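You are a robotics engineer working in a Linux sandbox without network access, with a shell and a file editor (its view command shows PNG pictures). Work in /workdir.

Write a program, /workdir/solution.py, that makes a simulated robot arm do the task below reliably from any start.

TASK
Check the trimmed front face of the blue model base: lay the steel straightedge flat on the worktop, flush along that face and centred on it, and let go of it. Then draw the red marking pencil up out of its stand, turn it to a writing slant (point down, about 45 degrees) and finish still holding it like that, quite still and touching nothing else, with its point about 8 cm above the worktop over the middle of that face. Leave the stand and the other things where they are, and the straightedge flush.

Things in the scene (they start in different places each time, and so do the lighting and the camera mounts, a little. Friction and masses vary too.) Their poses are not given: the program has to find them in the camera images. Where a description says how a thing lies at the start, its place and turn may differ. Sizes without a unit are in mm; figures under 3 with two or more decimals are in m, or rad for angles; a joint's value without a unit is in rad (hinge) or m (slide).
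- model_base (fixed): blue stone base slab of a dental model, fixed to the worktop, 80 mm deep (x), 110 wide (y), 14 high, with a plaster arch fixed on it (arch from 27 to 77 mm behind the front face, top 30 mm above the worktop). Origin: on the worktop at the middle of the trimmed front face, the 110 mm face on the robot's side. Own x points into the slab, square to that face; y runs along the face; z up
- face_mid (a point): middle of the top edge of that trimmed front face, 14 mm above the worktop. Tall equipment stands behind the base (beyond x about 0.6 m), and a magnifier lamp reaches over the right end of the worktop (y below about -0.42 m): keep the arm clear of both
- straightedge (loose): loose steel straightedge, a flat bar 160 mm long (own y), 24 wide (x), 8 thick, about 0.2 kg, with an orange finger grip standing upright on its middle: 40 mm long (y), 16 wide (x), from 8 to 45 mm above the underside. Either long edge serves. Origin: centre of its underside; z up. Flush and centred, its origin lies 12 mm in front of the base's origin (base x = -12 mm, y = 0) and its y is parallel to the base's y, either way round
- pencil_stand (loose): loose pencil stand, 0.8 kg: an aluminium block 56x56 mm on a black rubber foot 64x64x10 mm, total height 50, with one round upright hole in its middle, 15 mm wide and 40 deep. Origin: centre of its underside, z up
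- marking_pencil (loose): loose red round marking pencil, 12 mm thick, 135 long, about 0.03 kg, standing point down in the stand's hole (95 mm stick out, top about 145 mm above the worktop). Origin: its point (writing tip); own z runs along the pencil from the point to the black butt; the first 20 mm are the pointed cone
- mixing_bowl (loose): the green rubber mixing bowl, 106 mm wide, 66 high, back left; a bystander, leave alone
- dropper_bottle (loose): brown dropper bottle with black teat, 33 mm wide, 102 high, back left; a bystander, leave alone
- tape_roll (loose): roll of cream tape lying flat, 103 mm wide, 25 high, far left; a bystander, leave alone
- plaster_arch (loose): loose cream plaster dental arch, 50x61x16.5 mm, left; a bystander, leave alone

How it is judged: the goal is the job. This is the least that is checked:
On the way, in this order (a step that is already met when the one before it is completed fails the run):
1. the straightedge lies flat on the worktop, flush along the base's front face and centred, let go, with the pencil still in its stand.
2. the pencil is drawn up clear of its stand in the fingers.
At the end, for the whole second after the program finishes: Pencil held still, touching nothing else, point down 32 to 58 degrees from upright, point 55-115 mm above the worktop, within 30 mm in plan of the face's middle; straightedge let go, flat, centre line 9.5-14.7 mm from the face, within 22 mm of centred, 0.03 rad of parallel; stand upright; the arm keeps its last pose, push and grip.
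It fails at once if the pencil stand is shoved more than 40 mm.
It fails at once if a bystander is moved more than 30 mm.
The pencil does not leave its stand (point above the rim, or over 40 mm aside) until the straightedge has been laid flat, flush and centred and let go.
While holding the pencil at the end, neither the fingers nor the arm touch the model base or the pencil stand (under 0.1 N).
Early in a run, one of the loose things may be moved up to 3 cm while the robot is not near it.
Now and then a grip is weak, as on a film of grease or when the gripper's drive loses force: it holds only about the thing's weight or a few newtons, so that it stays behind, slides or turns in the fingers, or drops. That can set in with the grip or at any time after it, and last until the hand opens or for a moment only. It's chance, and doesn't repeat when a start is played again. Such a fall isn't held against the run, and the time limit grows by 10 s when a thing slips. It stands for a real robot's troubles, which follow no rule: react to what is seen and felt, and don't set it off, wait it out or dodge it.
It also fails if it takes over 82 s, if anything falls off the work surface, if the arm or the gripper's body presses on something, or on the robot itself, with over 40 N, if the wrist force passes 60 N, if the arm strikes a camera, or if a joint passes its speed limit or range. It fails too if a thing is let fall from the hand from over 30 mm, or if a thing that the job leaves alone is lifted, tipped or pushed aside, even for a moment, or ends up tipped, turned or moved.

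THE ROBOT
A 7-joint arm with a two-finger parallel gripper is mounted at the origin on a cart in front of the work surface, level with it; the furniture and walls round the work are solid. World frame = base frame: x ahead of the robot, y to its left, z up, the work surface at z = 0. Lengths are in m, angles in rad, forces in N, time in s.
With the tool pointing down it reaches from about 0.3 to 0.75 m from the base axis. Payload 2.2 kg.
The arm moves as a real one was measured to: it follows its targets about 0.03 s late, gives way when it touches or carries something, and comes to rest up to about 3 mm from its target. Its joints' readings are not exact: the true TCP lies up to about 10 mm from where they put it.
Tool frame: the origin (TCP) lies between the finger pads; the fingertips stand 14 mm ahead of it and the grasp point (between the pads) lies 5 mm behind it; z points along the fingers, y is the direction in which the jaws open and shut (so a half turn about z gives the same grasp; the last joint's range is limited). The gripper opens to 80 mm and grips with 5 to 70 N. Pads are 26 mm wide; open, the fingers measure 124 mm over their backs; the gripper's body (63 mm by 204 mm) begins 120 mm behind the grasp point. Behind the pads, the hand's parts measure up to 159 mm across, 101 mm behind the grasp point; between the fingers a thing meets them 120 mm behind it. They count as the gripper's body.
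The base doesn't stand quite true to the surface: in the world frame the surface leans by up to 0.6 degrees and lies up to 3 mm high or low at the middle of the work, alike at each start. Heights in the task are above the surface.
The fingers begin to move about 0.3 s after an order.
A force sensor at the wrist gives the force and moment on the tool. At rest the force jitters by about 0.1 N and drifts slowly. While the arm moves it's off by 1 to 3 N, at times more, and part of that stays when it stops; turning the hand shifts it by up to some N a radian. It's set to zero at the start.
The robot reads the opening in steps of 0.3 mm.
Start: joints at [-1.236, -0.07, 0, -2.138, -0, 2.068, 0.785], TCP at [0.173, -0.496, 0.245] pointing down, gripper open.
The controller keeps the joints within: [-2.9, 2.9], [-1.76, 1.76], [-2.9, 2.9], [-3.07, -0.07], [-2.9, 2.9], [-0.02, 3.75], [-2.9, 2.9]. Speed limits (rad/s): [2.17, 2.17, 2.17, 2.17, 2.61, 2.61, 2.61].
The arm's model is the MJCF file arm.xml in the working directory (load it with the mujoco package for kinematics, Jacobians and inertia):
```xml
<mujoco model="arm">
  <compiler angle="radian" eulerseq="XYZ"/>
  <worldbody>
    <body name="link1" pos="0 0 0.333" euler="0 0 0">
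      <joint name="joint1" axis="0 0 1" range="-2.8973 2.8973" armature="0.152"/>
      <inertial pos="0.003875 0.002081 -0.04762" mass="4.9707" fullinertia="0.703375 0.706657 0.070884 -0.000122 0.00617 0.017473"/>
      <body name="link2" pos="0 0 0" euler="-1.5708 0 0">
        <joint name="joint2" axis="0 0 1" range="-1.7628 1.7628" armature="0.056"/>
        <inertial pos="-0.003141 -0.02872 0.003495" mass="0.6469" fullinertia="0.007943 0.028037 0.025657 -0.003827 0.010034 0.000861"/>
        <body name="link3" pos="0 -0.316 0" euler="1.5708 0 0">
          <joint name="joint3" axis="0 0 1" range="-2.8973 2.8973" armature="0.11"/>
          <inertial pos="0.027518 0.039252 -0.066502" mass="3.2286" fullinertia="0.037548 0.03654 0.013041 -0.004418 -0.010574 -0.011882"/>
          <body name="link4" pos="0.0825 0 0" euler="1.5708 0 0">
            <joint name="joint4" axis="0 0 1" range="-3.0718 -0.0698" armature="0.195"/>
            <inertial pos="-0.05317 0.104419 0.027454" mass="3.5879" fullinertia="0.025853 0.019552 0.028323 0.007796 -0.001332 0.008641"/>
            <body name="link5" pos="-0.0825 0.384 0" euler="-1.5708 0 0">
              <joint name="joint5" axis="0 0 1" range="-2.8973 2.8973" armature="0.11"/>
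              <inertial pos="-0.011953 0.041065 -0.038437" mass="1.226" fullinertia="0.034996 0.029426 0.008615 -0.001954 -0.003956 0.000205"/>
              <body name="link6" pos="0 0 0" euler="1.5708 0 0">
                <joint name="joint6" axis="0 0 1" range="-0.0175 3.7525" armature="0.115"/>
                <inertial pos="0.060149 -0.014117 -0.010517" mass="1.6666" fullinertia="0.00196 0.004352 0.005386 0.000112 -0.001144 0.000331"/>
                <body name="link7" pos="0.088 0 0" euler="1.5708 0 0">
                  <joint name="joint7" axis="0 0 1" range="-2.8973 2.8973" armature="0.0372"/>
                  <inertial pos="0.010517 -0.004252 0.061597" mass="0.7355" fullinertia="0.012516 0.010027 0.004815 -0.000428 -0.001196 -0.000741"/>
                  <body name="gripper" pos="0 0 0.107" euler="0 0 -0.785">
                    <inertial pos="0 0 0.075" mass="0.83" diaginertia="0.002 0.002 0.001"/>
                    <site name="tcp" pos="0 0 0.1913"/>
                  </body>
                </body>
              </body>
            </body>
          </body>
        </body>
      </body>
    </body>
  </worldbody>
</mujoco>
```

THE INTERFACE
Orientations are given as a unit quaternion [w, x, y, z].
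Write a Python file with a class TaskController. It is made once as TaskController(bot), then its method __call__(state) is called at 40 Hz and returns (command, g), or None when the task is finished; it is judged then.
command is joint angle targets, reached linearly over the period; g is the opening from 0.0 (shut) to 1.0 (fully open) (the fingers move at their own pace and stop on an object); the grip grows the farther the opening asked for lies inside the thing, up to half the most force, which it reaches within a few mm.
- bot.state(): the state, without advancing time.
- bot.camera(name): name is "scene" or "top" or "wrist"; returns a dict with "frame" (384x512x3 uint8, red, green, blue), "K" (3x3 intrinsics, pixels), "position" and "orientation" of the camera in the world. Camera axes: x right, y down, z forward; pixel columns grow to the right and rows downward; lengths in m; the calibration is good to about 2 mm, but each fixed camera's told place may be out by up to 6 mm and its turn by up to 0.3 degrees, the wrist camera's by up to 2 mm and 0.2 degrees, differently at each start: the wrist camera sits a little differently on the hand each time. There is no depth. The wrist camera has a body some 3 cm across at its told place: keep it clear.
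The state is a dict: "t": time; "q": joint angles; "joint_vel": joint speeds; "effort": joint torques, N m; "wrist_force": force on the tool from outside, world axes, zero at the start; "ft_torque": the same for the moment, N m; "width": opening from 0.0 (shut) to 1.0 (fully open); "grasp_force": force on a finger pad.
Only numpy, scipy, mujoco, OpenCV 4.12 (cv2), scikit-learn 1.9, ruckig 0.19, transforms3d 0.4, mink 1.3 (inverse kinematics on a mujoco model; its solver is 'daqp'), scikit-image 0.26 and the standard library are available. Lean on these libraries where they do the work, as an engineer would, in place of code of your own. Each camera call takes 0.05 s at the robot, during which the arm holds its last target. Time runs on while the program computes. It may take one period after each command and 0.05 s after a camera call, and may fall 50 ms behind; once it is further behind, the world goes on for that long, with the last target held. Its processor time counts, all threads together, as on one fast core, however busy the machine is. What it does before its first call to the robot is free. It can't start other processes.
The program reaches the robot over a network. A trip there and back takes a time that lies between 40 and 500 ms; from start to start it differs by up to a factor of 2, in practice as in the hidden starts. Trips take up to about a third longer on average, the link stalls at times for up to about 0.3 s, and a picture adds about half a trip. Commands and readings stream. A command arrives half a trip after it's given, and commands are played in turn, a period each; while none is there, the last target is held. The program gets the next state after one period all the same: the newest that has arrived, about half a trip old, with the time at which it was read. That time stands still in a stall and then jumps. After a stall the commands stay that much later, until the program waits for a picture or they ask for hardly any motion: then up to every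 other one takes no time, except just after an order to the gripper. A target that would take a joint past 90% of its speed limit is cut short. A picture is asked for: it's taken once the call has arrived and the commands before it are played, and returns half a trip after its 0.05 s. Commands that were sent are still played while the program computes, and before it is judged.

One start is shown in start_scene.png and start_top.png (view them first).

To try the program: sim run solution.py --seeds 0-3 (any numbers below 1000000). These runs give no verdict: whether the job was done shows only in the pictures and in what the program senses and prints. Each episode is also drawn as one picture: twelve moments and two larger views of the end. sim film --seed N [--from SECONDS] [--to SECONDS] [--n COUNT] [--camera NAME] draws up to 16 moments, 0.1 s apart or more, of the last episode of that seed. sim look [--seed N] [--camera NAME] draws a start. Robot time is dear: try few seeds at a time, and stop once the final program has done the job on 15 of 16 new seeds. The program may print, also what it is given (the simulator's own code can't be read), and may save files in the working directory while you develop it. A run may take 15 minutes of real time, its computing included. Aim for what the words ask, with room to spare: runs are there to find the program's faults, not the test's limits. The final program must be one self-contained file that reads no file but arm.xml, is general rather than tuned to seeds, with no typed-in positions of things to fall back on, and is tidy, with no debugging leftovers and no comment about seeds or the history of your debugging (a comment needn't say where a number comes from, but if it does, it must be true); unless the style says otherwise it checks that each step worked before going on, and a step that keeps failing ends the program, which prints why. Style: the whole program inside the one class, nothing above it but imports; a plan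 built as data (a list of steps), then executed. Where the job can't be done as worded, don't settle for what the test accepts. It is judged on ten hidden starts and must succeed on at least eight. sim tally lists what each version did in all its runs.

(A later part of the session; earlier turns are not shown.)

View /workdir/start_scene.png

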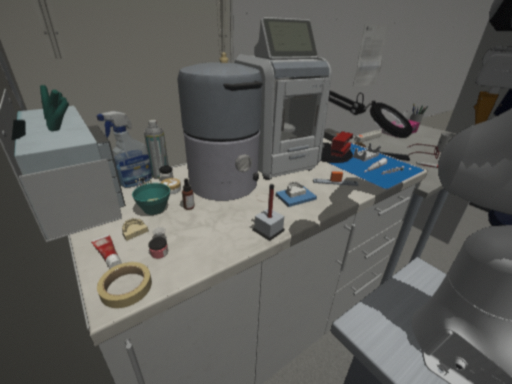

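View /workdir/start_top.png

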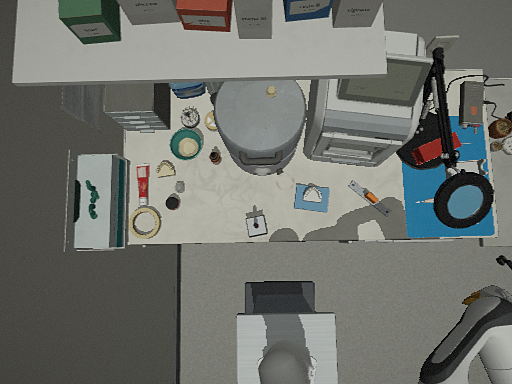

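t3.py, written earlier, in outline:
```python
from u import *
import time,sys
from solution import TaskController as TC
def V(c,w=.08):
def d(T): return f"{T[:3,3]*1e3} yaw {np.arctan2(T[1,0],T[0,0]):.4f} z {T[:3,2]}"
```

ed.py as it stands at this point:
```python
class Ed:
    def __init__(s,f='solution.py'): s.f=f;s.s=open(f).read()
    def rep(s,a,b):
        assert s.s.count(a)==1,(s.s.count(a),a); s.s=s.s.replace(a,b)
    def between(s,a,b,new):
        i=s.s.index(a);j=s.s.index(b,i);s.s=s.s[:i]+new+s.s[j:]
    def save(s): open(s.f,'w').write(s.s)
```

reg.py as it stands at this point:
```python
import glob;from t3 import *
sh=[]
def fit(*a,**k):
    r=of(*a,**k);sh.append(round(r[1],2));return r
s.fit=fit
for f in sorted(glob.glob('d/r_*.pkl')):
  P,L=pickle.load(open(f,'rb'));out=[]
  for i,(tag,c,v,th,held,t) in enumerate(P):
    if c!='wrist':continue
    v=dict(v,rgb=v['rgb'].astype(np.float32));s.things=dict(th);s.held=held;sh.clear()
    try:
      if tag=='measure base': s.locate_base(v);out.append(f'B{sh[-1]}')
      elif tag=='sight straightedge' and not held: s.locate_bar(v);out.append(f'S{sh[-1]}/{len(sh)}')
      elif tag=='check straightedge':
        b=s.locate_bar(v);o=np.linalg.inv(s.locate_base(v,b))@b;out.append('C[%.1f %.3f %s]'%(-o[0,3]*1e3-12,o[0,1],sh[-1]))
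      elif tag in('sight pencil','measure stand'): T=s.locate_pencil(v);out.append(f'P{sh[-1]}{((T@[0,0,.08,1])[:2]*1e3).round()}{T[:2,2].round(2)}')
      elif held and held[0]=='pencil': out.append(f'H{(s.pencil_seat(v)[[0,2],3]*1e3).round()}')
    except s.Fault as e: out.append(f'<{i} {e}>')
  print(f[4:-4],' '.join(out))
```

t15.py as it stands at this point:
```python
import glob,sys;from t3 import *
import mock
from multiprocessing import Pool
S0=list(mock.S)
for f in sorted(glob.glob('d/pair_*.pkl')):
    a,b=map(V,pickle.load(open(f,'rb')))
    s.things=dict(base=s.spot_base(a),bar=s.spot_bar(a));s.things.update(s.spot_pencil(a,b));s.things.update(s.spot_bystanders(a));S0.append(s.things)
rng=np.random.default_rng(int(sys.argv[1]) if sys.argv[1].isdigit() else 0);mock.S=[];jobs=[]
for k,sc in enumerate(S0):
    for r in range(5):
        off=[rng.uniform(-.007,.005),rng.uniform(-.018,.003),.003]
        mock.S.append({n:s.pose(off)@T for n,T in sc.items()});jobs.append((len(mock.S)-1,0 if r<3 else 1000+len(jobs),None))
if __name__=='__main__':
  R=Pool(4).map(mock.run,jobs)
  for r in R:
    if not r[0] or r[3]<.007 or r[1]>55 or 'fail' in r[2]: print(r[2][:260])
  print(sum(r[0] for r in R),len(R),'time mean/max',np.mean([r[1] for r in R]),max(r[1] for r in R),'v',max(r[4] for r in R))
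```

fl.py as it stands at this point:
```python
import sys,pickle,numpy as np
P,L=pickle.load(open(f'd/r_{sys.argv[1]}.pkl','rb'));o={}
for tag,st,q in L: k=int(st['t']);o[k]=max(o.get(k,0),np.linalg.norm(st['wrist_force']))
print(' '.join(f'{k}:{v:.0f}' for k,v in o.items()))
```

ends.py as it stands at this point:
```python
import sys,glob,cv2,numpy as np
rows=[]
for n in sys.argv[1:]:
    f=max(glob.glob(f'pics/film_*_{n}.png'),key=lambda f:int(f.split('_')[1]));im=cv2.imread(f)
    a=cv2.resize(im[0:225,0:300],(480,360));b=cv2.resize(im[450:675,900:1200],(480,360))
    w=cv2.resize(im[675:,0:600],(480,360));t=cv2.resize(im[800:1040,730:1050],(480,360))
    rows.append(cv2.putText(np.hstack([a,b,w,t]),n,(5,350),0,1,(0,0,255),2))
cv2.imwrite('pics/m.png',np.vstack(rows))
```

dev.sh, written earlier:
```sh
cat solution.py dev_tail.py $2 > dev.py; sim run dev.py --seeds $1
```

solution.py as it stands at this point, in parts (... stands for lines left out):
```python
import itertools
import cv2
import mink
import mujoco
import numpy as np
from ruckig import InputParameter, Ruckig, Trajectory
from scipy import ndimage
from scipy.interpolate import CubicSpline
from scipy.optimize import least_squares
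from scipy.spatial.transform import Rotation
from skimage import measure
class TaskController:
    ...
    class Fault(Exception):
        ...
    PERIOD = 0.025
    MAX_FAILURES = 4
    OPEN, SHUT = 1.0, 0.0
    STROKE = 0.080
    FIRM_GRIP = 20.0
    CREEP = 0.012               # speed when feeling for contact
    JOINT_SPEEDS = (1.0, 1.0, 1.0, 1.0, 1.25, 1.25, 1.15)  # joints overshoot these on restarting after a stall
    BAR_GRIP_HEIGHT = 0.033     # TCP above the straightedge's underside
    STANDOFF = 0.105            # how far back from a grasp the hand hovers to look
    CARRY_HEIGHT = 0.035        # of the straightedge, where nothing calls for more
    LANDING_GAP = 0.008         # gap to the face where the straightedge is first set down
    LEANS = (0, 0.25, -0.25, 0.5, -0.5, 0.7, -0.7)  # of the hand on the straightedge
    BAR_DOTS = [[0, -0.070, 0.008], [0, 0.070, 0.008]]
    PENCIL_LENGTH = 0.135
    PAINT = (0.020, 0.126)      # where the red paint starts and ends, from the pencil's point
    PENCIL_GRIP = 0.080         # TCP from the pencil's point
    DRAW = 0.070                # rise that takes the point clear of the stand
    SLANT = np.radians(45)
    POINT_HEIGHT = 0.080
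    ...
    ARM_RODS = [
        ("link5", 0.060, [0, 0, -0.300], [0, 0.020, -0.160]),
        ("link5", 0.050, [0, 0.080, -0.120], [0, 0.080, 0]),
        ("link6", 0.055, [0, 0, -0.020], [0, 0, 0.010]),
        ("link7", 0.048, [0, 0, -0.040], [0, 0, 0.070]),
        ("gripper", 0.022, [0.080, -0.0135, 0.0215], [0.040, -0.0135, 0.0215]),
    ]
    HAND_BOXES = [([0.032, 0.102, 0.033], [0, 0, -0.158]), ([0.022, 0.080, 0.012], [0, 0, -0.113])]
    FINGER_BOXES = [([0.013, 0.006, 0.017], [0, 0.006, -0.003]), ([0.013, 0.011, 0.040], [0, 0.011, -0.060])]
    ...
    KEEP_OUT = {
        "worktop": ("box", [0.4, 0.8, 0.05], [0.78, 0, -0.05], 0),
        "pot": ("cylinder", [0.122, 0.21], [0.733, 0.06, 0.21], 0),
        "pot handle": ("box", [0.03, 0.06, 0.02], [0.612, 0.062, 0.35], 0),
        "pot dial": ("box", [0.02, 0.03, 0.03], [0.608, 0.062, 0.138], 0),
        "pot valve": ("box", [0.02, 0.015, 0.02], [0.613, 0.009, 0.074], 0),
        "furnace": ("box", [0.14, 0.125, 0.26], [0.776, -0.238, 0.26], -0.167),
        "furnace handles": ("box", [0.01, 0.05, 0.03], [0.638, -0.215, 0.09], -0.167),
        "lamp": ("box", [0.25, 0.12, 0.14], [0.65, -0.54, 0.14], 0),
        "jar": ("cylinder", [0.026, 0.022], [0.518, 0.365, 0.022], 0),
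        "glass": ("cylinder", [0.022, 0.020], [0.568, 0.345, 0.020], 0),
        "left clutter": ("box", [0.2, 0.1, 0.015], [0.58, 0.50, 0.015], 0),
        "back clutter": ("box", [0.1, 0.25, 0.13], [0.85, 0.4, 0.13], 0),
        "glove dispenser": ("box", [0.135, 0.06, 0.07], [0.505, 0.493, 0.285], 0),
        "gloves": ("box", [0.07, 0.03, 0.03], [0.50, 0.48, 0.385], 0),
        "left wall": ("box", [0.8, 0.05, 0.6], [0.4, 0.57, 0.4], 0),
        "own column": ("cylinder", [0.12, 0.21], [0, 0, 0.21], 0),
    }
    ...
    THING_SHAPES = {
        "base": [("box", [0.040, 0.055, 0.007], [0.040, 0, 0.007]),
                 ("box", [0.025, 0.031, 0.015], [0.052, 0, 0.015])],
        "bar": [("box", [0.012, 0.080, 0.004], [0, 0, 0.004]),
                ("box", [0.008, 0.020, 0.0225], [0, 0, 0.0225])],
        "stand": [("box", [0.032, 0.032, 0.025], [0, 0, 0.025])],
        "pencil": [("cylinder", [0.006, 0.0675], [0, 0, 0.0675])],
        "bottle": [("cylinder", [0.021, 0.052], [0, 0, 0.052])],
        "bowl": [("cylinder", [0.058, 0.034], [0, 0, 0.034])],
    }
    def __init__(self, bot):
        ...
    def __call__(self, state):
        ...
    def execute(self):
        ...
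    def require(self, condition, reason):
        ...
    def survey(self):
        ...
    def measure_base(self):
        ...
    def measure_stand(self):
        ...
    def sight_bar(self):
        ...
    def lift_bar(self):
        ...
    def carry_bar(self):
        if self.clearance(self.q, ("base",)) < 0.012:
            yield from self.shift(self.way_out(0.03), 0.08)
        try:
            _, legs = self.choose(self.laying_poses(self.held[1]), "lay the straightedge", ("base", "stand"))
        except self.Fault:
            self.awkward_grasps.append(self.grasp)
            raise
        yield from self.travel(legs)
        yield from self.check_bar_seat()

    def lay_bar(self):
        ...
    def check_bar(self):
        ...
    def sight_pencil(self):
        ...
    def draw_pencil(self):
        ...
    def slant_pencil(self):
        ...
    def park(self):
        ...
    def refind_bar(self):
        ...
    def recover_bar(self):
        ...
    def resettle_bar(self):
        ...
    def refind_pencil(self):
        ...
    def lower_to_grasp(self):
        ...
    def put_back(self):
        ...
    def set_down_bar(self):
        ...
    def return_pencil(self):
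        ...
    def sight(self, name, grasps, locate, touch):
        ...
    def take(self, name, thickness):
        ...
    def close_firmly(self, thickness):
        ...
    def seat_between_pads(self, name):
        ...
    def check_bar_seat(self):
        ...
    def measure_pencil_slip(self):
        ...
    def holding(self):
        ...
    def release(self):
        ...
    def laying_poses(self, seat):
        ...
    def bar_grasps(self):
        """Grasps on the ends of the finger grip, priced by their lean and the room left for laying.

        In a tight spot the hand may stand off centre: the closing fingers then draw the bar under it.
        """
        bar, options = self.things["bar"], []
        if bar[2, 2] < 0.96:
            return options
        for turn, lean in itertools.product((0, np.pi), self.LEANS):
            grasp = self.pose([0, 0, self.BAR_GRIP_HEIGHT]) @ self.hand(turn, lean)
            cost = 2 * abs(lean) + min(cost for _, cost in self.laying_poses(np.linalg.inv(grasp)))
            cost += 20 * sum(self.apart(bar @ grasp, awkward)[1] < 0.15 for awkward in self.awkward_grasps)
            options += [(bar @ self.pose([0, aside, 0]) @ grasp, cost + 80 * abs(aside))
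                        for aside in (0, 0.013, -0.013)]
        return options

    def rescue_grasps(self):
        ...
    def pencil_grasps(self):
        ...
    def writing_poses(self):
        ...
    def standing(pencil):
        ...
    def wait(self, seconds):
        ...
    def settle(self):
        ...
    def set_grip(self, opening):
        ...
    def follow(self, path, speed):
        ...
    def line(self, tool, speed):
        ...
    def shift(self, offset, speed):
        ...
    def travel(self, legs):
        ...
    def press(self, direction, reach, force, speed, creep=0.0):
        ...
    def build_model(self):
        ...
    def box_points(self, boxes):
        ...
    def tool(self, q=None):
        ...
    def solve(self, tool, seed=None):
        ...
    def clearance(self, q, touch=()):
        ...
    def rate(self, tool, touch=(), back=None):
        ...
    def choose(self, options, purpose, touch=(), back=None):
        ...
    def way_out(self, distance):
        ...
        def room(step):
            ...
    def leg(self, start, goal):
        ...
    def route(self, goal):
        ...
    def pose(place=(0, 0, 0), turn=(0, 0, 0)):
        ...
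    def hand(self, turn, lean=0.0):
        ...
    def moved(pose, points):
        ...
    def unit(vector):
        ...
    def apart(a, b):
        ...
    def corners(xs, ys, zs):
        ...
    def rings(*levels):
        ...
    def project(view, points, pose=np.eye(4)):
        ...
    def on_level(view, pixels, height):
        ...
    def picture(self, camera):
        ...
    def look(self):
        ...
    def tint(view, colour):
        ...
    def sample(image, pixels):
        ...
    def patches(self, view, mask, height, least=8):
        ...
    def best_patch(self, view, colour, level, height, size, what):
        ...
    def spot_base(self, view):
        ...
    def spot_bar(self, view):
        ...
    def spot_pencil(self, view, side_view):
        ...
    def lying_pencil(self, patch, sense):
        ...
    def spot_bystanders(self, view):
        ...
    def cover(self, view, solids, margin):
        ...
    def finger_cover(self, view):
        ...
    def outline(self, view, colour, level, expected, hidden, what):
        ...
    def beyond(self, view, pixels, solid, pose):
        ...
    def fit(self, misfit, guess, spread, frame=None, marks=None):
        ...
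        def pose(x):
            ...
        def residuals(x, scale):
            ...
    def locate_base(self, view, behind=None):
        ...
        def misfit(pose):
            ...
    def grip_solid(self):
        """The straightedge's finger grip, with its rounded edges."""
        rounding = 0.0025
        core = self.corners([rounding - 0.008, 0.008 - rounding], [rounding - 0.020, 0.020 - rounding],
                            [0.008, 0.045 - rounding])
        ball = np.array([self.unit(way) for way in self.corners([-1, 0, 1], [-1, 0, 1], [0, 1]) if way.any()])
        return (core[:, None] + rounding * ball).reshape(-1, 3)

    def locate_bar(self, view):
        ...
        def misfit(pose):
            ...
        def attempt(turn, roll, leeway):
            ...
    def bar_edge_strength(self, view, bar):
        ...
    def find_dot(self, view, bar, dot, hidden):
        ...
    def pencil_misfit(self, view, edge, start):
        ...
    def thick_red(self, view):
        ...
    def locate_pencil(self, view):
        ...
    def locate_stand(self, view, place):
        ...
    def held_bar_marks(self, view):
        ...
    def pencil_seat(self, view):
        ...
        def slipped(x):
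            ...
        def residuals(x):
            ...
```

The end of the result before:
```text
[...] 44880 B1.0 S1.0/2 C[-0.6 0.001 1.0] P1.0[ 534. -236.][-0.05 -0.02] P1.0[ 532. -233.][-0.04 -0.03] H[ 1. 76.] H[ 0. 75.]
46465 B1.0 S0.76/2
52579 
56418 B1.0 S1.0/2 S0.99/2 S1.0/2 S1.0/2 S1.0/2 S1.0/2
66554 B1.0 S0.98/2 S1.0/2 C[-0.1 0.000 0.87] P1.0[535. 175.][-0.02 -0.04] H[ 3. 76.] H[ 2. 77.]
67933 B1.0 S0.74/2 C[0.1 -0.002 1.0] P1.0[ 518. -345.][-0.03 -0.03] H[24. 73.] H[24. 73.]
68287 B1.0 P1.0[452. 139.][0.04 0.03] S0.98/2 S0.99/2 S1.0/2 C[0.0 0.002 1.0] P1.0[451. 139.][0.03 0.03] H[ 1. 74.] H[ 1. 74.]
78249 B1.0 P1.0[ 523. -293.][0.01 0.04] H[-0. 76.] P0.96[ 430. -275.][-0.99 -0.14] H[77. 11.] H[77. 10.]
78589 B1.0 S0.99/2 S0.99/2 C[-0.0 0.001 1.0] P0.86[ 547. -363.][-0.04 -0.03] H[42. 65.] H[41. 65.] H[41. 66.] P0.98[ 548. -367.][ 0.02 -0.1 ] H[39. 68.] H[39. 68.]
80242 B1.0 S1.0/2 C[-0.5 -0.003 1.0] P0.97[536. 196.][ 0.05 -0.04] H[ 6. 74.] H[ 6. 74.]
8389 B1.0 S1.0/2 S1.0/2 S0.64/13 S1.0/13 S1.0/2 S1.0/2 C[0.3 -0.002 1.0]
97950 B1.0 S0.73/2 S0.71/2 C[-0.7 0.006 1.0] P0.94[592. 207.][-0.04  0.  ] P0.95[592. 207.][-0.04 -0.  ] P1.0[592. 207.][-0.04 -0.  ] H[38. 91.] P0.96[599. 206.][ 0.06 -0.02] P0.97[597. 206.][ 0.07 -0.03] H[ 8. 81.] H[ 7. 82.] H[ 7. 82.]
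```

```bash
cd /workdir && cat > t22.py <<'EOF'
from t3 import *
tiles=[];E=[];oo=s.outline;D=[];od=s.find_dot;F=[]
def outline(*a): r=oo(*a);E.append(r[1]);return r
def fd(*a): r=od(*a);D.append(r);return r
def fit(*a,**k): r=of(*a,**k);F.append(r[0]);return r
s.outline,s.find_dot,s.fit=outline,fd,fit
for i in (46465,19474,67933,97950):
    P,L=pickle.load(open(f'd/r_{i}.pkl','rb'));tag,c,v,th,held,t=[p for p in P if p[0].startswith('sight s')][0]
    v=dict(v,rgb=v['rgb'].astype(np.float32));s.things=dict(th);E.clear();D.clear();F.clear();b=s.locate_bar(v)
    print(i,[d(T) for T in F],D)
    o=(E[0].mean(0)-[100,45]).astype(int);k=5
    im=cv2.resize(v['rgb'][o[1]:o[1]+90,o[0]:o[0]+200,::-1].astype(np.uint8),None,fx=k,fy=k,interpolation=cv2.INTER_CUBIC)
    f=lambda p:tuple(((p-o+.5)*k).astype(int))
    for p in E[0]: cv2.circle(im,f(p),1,(255,0,0),-1)
    cv2.polylines(im,[cv2.convexHull(np.array([f(p) for p in s.project(v,s.grip_solid(),b)],np.int32))],True,(0,255,0))
    for p in s.project(v,np.vstack([s.BAR_DOTS,s.corners([-.012,.012],[-.08,.08],[.008])]),b): cv2.drawMarker(im,f(p),(0,255,0),0,12)
    for p in D:
        if p is not None: cv2.circle(im,f(p),6,(0,0,255),1)
    tiles.append(im)
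cv2.imwrite('pics/m.png',np.vstack([np.hstack(tiles[:2]),np.hstack(tiles[2:])]))
EOF
OMP_NUM_THREADS=1 python t22.py
```

View /workdir/pics/m.png

```text
46465 ['[503.104  162.6988  -4.3952] yaw -1.5618 z [0.0013 0.005  1.    ]', '[501.2768 166.9804   3.17  ] yaw -1.5539 z [0.0039 0.0089 1.    ]'] [array([208.4841, 162.2684]), None]
19474 ['[ 566.1195 -293.6943   -7.8167] yaw 0.0756 z [-0.0046 -0.0019  1.    ]', '[ 560.6052 -293.1879    1.4043] yaw 0.0674 z [-0.0086  0.0007  1.    ]'] [array([224.7634, 168.0071]), array([385.1556, 168.5428])]
67933 ['[618.7205 224.677   -5.6946] yaw -0.6523 z [-0.004   0.0025  1.    ]', '[613.5257 227.7951   4.4236] yaw -0.6646 z [-0.008   0.0044  1.    ]'] [array([186.9492, 166.7711]), array([347.7696, 168.6063])]
97950 ['[ 608.1726 -289.7753   -6.9569] yaw -0.1866 z [-0.0031  0.0004  1.    ]', '[ 600.6277 -288.5985    3.1306] yaw -0.1864 z [-0.0074  0.0002  1.    ]'] [array([181.7288, 206.9047]), array([332.9065, 209.2308])]
```

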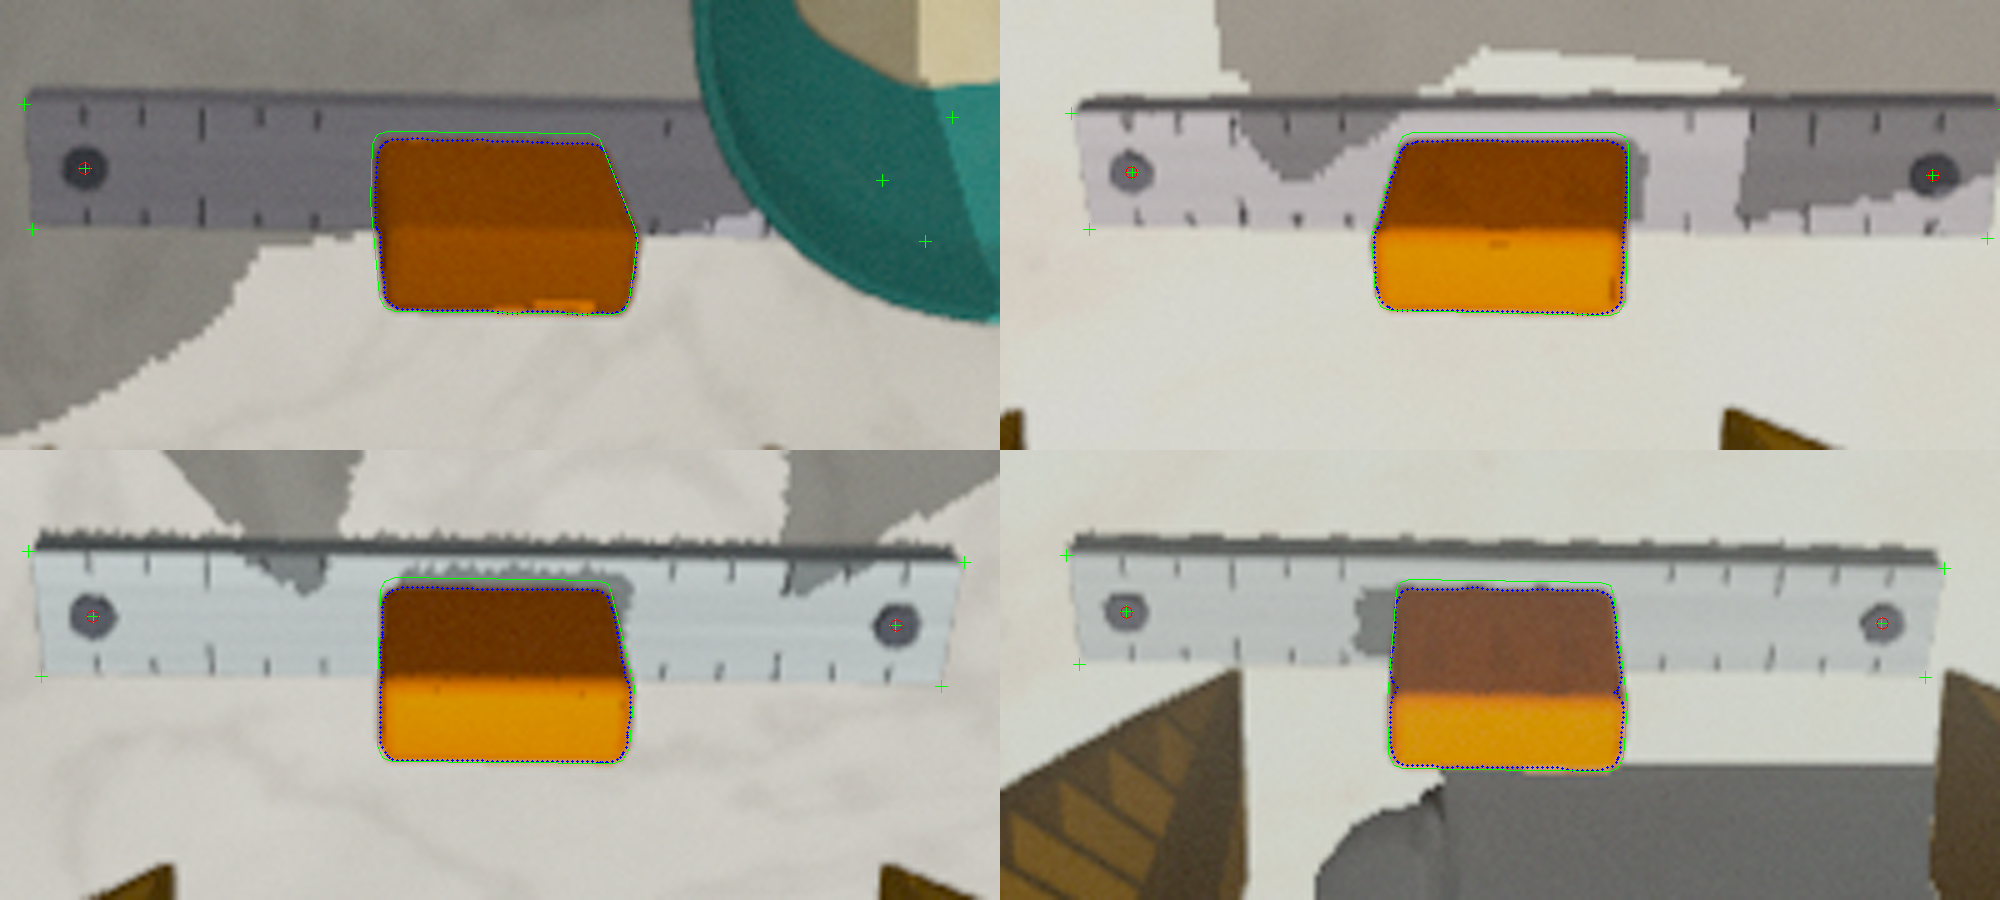

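```bash
cd /workdir && cat > e_h.py <<'EOF'
from ed import Ed
e=Ed()
e.rep('[0.008, 0.045 - rounding])','[0.008 + rounding, 0.045 - rounding])')
e.rep('self.corners([-1, 0, 1], [-1, 0, 1], [0, 1]) if','self.corners(*[[-1, 0, 1]] * 3) if')
e.save()
EOF
python e_h.py; export OMP_NUM_THREADS=1 OPENBLAS_NUM_THREADS=1; python reg.py | cut -c1-110; python reg2.py | tail -1; python t15.py 2 | grep -e FAIL -e fail -e time; sh dev.sh 149; python fl.py 46465; sim film --seed 149 --from 6 --to 24 --n 16 --camera wrist; sim tally | tail -2
```

```text
15487 B1.0 S1.0/2 S1.0/2 C[0.4 0.000 1.0] P1.0[ 544. -316.][ 0.05 -0.02] H[42. 59.] H[46. 63.] H[46. 63.]
18054 B0.98 S1.0/2 S1.0/2 C[-0.9 -0.001 0.96]
19474 B1.0 S1.0/2 S1.0/2 S1.0/2 C[-0.9 -0.001 1.0] P1.0[560. 225.][-0.02 -0.05] H[ 4. 76.] H[ 4. 76.]
36589 B1.0 B1.0 B1.0 B1.0
44880 B1.0 S1.0/2 C[-0.6 0.001 1.0] P1.0[ 534. -236.][-0.05 -0.02] P1.0[ 532. -233.][-0.04 -0.03] H[ 1. 76.] H
46465 B1.0 S1.0/2
52579 
56418 B1.0 S1.0/2 S1.0/2 S1.0/2 S1.0/2 S1.0/2 S1.0/2
66554 B1.0 S1.0/2 S1.0/2 C[-0.1 0.000 0.87] P1.0[535. 175.][-0.02 -0.04] H[ 3. 76.] H[ 2. 77.]
67933 B1.0 S1.0/2 C[0.1 -0.001 1.0] P1.0[ 518. -345.][-0.03 -0.03] H[24. 73.] H[24. 73.]
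68287 B1.0 P1.0[452. 139.][0.04 0.03] S1.0/2 S0.99/2 S1.0/2 C[0.0 0.002 1.0] P1.0[451. 139.][0.03 0.03] H[ 1. 
78249 B1.0 P1.0[ 523. -293.][0.01 0.04] H[-0. 76.] P0.96[ 430. -275.][-0.99 -0.14] H[77. 11.] H[77. 10.]
78589 B1.0 S1.0/2 S0.99/2 C[-0.0 0.001 1.0] P0.86[ 547. -363.][-0.04 -0.03] H[42. 65.] H[41. 65.] H[41. 66.] P
80242 B1.0 S1.0/2 C[-0.5 -0.003 1.0] P0.97[536. 196.][ 0.05 -0.04] H[ 6. 74.] H[ 6. 74.]
8389 B1.0 S1.0/2 S1.0/2 S0.59/13 S1.0/14 S1.0/2 S1.0/2 C[0.3 -0.002 1.0]
97950 B1.0 S0.97/2 S0.97/2 C[-0.7 0.006 1.0] P0.94[592. 207.][-0.04  0.  ] P0.95[592. 207.][-0.04 -0.  ] P1.0[
Counter({'sight straightedge': 192, 'measure base': 108, 'sight pencil': 102, 'check straightedge': 66, 'measure stand': 6})
87/0 ok t47 cpu1.9 v0.48 a4 c7@9 lim0.06 2.0 s: 'sight straightedge' failed: there is no room to grasp the bar
88/1088 ok t61 cpu3.3 v0.44 a4 c8@3 lim0.40 3.4 s: 'sight straightedge' failed: there is no room to grasp the bar
212/0 ok t51 cpu1.9 v0.48 a4 c1@10 lim0.09 3.2 s: 'sight straightedge' failed: there is no room to grasp the bar
213/1213 ok t55 cpu2.2 v0.48 a5 c0@11 lim0.09 5.0 s: 'sight straightedge' failed: there is no room to grasp the bar
214/1214 ok t55 cpu1.8 v0.47 a5 c17@11 lim0.06 3.2 s: 'sight straightedge' failed: there is no room to grasp the bar
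290 290 time mean/max 38.97220127321633 60.792082446997995 v 0.4923801943404733
seed 149: ran (54.88 s, 2.87 s of it while the program computed)
  peaks (forces smoothed over 0.04 s; joint_speed as a share of its limit): {'wrist_N': 11.0, 'joint_speed': 0.49}
  printed:
    6.8 s: 'sight straightedge' failed: there is no room to grasp the bar
      press [ 0.  0. -1.] True 20.5 F [-1.  -0.2  1.5]
      marks [211.9 154.5 221.4 388.9 220.8] F 35.0
      marks [211.9 154.6 221.4 388.8 220.7] F 35.0
      marks [212.2 154.8 221.5 389.1 221.1] F 35.0
      press [-0. -0. -1.] True 33.1 F [-0.8  0.4  1.9]
      press [ 1.   0.1 -0. ] True 10.0 F [-2.2 -1.   0.1]
    40.2 s: straightedge flush: gap 0.1 mm, off centre 1.0 mm, skew 0.002 rad
      slip pencil 1.5 [ 3.  0. 79.] [ 4.  0. 78.] w 9.2 F 35.0
      slip pencil 0.9 [ 4.  0. 78.] [ 3.  0. 77.] w 9.2 F 35.0
    53.1 s: done
    id 46465 susur@0.0 mebas@0.4 mesta@2.7 sistr@2.7 sistr@21.3 listr@24.4 castr@29.2 lastr@32.5 chstr@39.7 sipen@40.2 drpen@45.2 slpen@50.4
    final [-1.6837 -0.8073 79.2998] 44.86195807494274 q [-0.65 -0.17  0.06 -2.69  1.04  2.16  0.04]
seed 149 drawn, picture: /workdir/pics/film_110_149.png
1 run
0:4 1:4 2:4 3:4 4:4 5:4 6:3 7:1 8:2 9:2 10:1 11:2 12:2 13:2 14:3 15:3 16:3 17:10 18:12 19:4 20:2 21:2 22:2 23:2 24:2 25:3 26:2 27:1 28:4 29:4 30:4 31:5 32:5 33:3 34:8 35:2 36:8 37:8 38:2 39:2 40:1 41:3 42:5 43:3 44:3 45:2 46:2 47:1 48:5 49:2 50:2 51:2 52:2
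picture: /workdir/pics/part_4_149.png
version 30, dev.py: 1 runs, on seeds 149; peak wrist force 11 N, highest fall 0 mm, largest shift of a thing to be left alone 0 mm
The program as it stands hasn't run.
```

```bash
cd /workdir && awk 'length>120{print NR": "length}' solution.py; grep -n -i "seed\|debug\|open(" solution.py; sed -n '/def resettle_bar/,/def refind_pencil/p;/def rescue_grasps/,/def writing_poses/p;/def locate_base/,/def attempt/p' solution.py; sed -n 95,104p solution.py
```

```text
617:    def solve(self, tool, seed=None):
618:        """Inverse kinematics from a seed, by default an elbow-up posture facing the pose."""
619:        if seed is None:
621:            seed = np.array([np.arctan2(wrist[1], wrist[0]), 0.1, 0, -2.1, 0, 2.2, 0])
622:            rest = self.tool(seed)[:3, :3].T @ tool[:3, :3]
623:            seed[6] = np.clip(np.arctan2(rest[1, 0] - rest[0, 1], rest[0, 0] + rest[1, 1]), -2.8, 2.8)
624:        self.ik.update(seed)
    def resettle_bar(self):
        """Takes a tipped or hemmed-in straightedge by any grasp and stands it where there is more room."""
        if self.things["bar"][2, 2] > 0.96:
            self.jaw = 0.058
            yield from self.set_grip(self.jaw / self.STROKE)
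        yield from self.sight("bar", self.rescue_grasps, self.locate_bar, ("bar", "base"))
        by_ends = abs(self.grasp[:3, 1] @ self.things["bar"][:3, 1]) > 0.7
        yield from self.take("bar", 0.040 if by_ends else 0.016)
        yield from self.shift([0, 0, 0.016], 0.08)
        yield from self.shift(self.way_out(0.04), 0.08)
        tool = self.tool()
        righting = Rotation.align_vectors([[0, 0, 1]], [(tool @ self.held[1])[:3, 2]])[0].as_rotvec()
        options = []
        for share, inward in itertools.product((1, 0.8, 0.6), (0, 0.03, 0.06)):
            righted = self.pose(turn=share * righting) @ tool
            righted[:3, 3] = tool[0, 3], tool[1, 3] - inward * np.sign(tool[1, 3]), 0.055
            landing = self.rate(self.pose([0, 0, -0.02]) @ righted)[0]
            options.append((righted, 15 * (1 - share) + 10 * inward + min(landing, 20)))
        yield from self.travel(self.choose(options, "right the straightedge", ("base",))[1])
        yield from self.set_down_bar()
        bar = self.things["bar"]
        self.things["bar"] = self.pose(bar[:3, 3] * [1, 1, 0], [0, 0, np.arctan2(-bar[0, 1], bar[1, 1])])

    def refind_pencil(self):
    def rescue_grasps(self):
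        """Grasps on the finger grip however the straightedge lies, with the fingertips above the worktop."""
        bar = self.things["bar"]
        heading = np.arctan2(bar[0, 1], -bar[1, 1])
        if bar[2, 2] > 0.96:
            variants = itertools.product((0, 1, 2, 3), self.LEANS, (0, 0.2, -0.2), (0, 1, -1))
        else:
            variants = itertools.product((0, 2), self.LEANS, [0], [0])
        options = []
        for quarter, lean, roll, aside in variants:
            turn = heading + quarter * np.pi / 2
            offset = aside * (0.012 if quarter % 2 else 0.006) * np.array([np.cos(turn), np.sin(turn), 0])
            hand = self.hand(turn, lean) @ self.pose(turn=[roll, 0, 0])
            tool = self.pose((bar @ [0, 0, 0.030, 1])[:3] + offset) @ hand
            overhang = 0.014 * np.cos(lean) + 0.013 * np.sin(abs(lean)) + 0.1 * abs(roll)
            tool[2, 3] = max(tool[2, 3], self.things["base"][2, 3] + 0.003 + overhang)
            options.append((tool, abs(lean) + 10 * abs(roll) + abs(aside) + 2 * (1 + tool[:3, 2] @ bar[:3, 2])))
        return options

    def pencil_grasps(self):
        """Grasps along a standing pencil, never with the camera end-on to it, or across a fallen one."""
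        pencil = self.things["pencil"]
        if self.standing(pencil):
            middle = self.pose((pencil @ [0, 0, self.PENCIL_GRIP, 1])[:3])
            options = [(middle @ self.hand(turn, lean), 3 * abs(lean))
                       for turn in np.arange(24) * np.pi / 12 for lean in (0, -0.25, -0.5, -0.75)]
            drawn = self.pose([0, 0, self.DRAW])
            return [(tool, cost + 0.5 * self.rate(drawn @ tool, ("pencil", "stand"))[0]) for tool, cost in options]
        heading = np.arctan2(pencil[1, 2], pencil[0, 2])
        return [(self.pose((pencil @ [0, 0, along, 1])[:3] + [0, 0, 0.0085]) @ self.hand(heading + turn),
                 20 * abs(along - 0.075))
                for turn in (0, np.pi) for along in (0.075, 0.055, 0.095, 0.115)]

    def writing_poses(self):
    def locate_base(self, view, behind=None):
        """Fits the slab's outline. A straightedge lying before it hides the face, but gives the worktop's level."""
        guess, hidden = self.things["base"].copy(), self.finger_cover(view)
        spread = [0.02, 0.02, 0.01, 0.002, 0.002, 0.1]
        if behind is not None:
            hidden |= self.cover(view, [(self.corners([-0.012, 0.012], [-0.08, 0.08], [0, 0.008]), behind),
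                                        (self.grip_solid(), behind)], 4)
            guess[2, 3], spread[2] = behind[2, 3], 0.0002
        middle = (guess @ [0.04, 0, 0.014, 1])[:3]
        patch, edge = self.outline(view, "blue", 0.12, middle, hidden, "base")
        if behind is None:
            guess[:2, 3] += (patch["centre"] - middle)[:2]
        arch = np.vstack([self.corners([x], [-half, half], [0.014, 0.030])
                          for x, half in ((0.023, 0.035), (0.055, 0.035), (0.070, 0.026), (0.081, 0.012))])
        edge = edge[self.sample(self.cover(view, [(arch, guess)], 2).astype(np.float32), edge) == 0]
        inset = 0.0005  # the slab's rounded edges make its outline a little smaller
        slab = self.corners([inset, 0.080 - inset], [inset - 0.055, 0.055 - inset], [0, 0.014])

        def misfit(pose):
            """Whatever hides part of the slab cuts into its outline, so a miss inwards counts less."""
            beyond = self.beyond(view, edge, slab, pose)
            return np.maximum(beyond, 0.3 * beyond - 0.35)

        pose, share = self.fit(misfit, guess, spread)
        self.require(share > 0.6, "the blue patch does not match the base")
        return pose

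    def grip_solid(self):
        """The straightedge's finger grip, with its rounded edges."""
        rounding = 0.0025
        core = self.corners([rounding - 0.008, 0.008 - rounding], [rounding - 0.020, 0.020 - rounding],
                            [0.008 + rounding, 0.045 - rounding])
        ball = np.array([self.unit(way) for way in self.corners(*[[-1, 0, 1]] * 3) if way.any()])
        return (core[:, None] + rounding * ball).reshape(-1, 3)

    def locate_bar(self, view):
        """Fits the finger grip's outline, refined by the dark dots at the bar's ends: flat, or else tipped."""
        bowl = ndimage.binary_dilation(ndimage.binary_opening(self.tint(view, "green") > 0.1), iterations=6)
        hidden, solid = self.finger_cover(view) | bowl, self.grip_solid()
        if "bottle" in self.things:
            hidden |= self.cover(view, [(self.rings((0.021, 0), (0.021, 0.07)), self.things["bottle"])], 2)
        middle = self.things["bar"][:3, 3] * [1, 1, 0] + [0, 0, 0.027]
        patch, edge = self.outline(view, "orange", 0.27, middle, hidden, "straightedge")

        def misfit(pose):
            return self.beyond(view, edge, solid, pose)

        def attempt(turn, roll, leeway):
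        self.jaw = self.STROKE  # the opening that moves are planned for
        self.grasp = None       # tool pose of the grasp in hand
        self.bar_marks = None   # how the straightedge looked when it was gripped
        self.awkward_grasps = []  # grasps of the straightedge that left no room to lay it
        self.taken_from = None  # where the held pencil rested
        self.trail = []         # the way the pencil has come since
        self.delay = 0.7        # bound on the network's round trip, timed with each picture
        self.state = self.q = None
        self.plan = [
            # name, action, what to do when it fails, the step to go on from then
```

```bash
cd /workdir && sed -i 's/Inverse kinematics from a seed, by default/Inverse kinematics from given joint angles, by default/; s/\bseed\b/guess/g' solution.py && python - <<'EOF'
from ed import Ed
e=Ed()
e.rep('''        """Grasps on the finger grip however the straightedge lies, with the fingertips above the worktop."""
''','''        """Grasps on the finger grip however the straightedge lies, with the fingertips above the worktop.

        A flat one may be taken by the grip's ends or sides, with the hand rolled or off centre.
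        """
''')
e.rep('''        self.awkward_grasps = []  # grasps of the straightedge that left no room to lay it
''','''        self.awkward = []       # grasps of it that left no room to lay it
''')
e.rep('self.awkward_grasps.append','self.awkward.append')
e.rep('awkward)[1] < 0.15 for awkward in self.awkward_grasps','tried)[1] < 0.15 for tried in self.awkward')
e.save()
EOF
sed -n '/def solve/,/return None/p' solution.py | head -12; md5sum solution.py; sim run solution.py --seeds 151-154 | grep -v drawn && python ends.py 151 152 153 154
```

View /workdir/pics/m.png

```text
    def solve(self, tool, guess=None):
        """Inverse kinematics from given joint angles, by default an elbow-up posture facing the pose."""
        if guess is None:
            wrist = tool @ [0, 0, -0.3, 1]
            guess = np.array([np.arctan2(wrist[1], wrist[0]), 0.1, 0, -2.1, 0, 2.2, 0])
            rest = self.tool(guess)[:3, :3].T @ tool[:3, :3]
            guess[6] = np.clip(np.arctan2(rest[1, 0] - rest[0, 1], rest[0, 0] + rest[1, 1]), -2.8, 2.8)
        self.ik.update(guess)
        self.ik_task.set_target(mink.SE3.from_matrix(tool))
        for _ in range(20):
            if np.abs(self.ik_task.compute_error(self.ik)).max() < 5e-5:
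                return self.ik.q.copy()
e02d63cdcb19da9b09e091eab56e5484  solution.py
seed 151: ran (49.4 s, 2.08 s of it while the program computed)
  peaks (forces smoothed over 0.04 s; joint_speed as a share of its limit): {'wrist_N': 8.03, 'joint_speed': 0.49}
  printed:
    8.7 s: the grip is only 15.9 N, gripping afresh
    11.9 s: 'lift straightedge' failed: the grip has gone weak
    35.4 s: straightedge flush: gap -0.2 mm, off centre 1.4 mm, skew 0.000 rad
    41.2 s: the grip is only 1.5 N, gripping afresh
    48.0 s: done
seed 152: ran (37.25 s, 1.81 s of it while the program computed)
  peaks (forces smoothed over 0.04 s; joint_speed as a share of its limit): {'wrist_N': 7.8, 'joint_speed': 0.48}
  printed:
    24.6 s: straightedge flush: gap -0.6 mm, off centre -0.0 mm, skew -0.002 rad
    35.9 s: done
seed 153: ran (62.07 s, 2.2 s of it while the program computed)
  peaks (forces smoothed over 0.04 s; joint_speed as a share of its limit): {'wrist_N': 9.08, 'joint_speed': 0.51}
  printed:
    25.8 s: 'lay straightedge' failed: the face was not felt
    28.7 s: 'check straightedge' failed: gap 2.3 mm, off centre -0.3 mm, skew 0.000 rad
    43.9 s: straightedge flush: gap 0.4 mm, off centre -0.5 mm, skew -0.000 rad
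    60.7 s: done
seed 154: ran (38.48 s, 1.72 s of it while the program computed)
  peaks (forces smoothed over 0.04 s; joint_speed as a share of its limit): {'wrist_N': 9.83, 'joint_speed': 0.63}
  printed:
    26.6 s: straightedge flush: gap -1.5 mm, off centre 1.5 mm, skew -0.002 rad
    37.1 s: done
4 run
```

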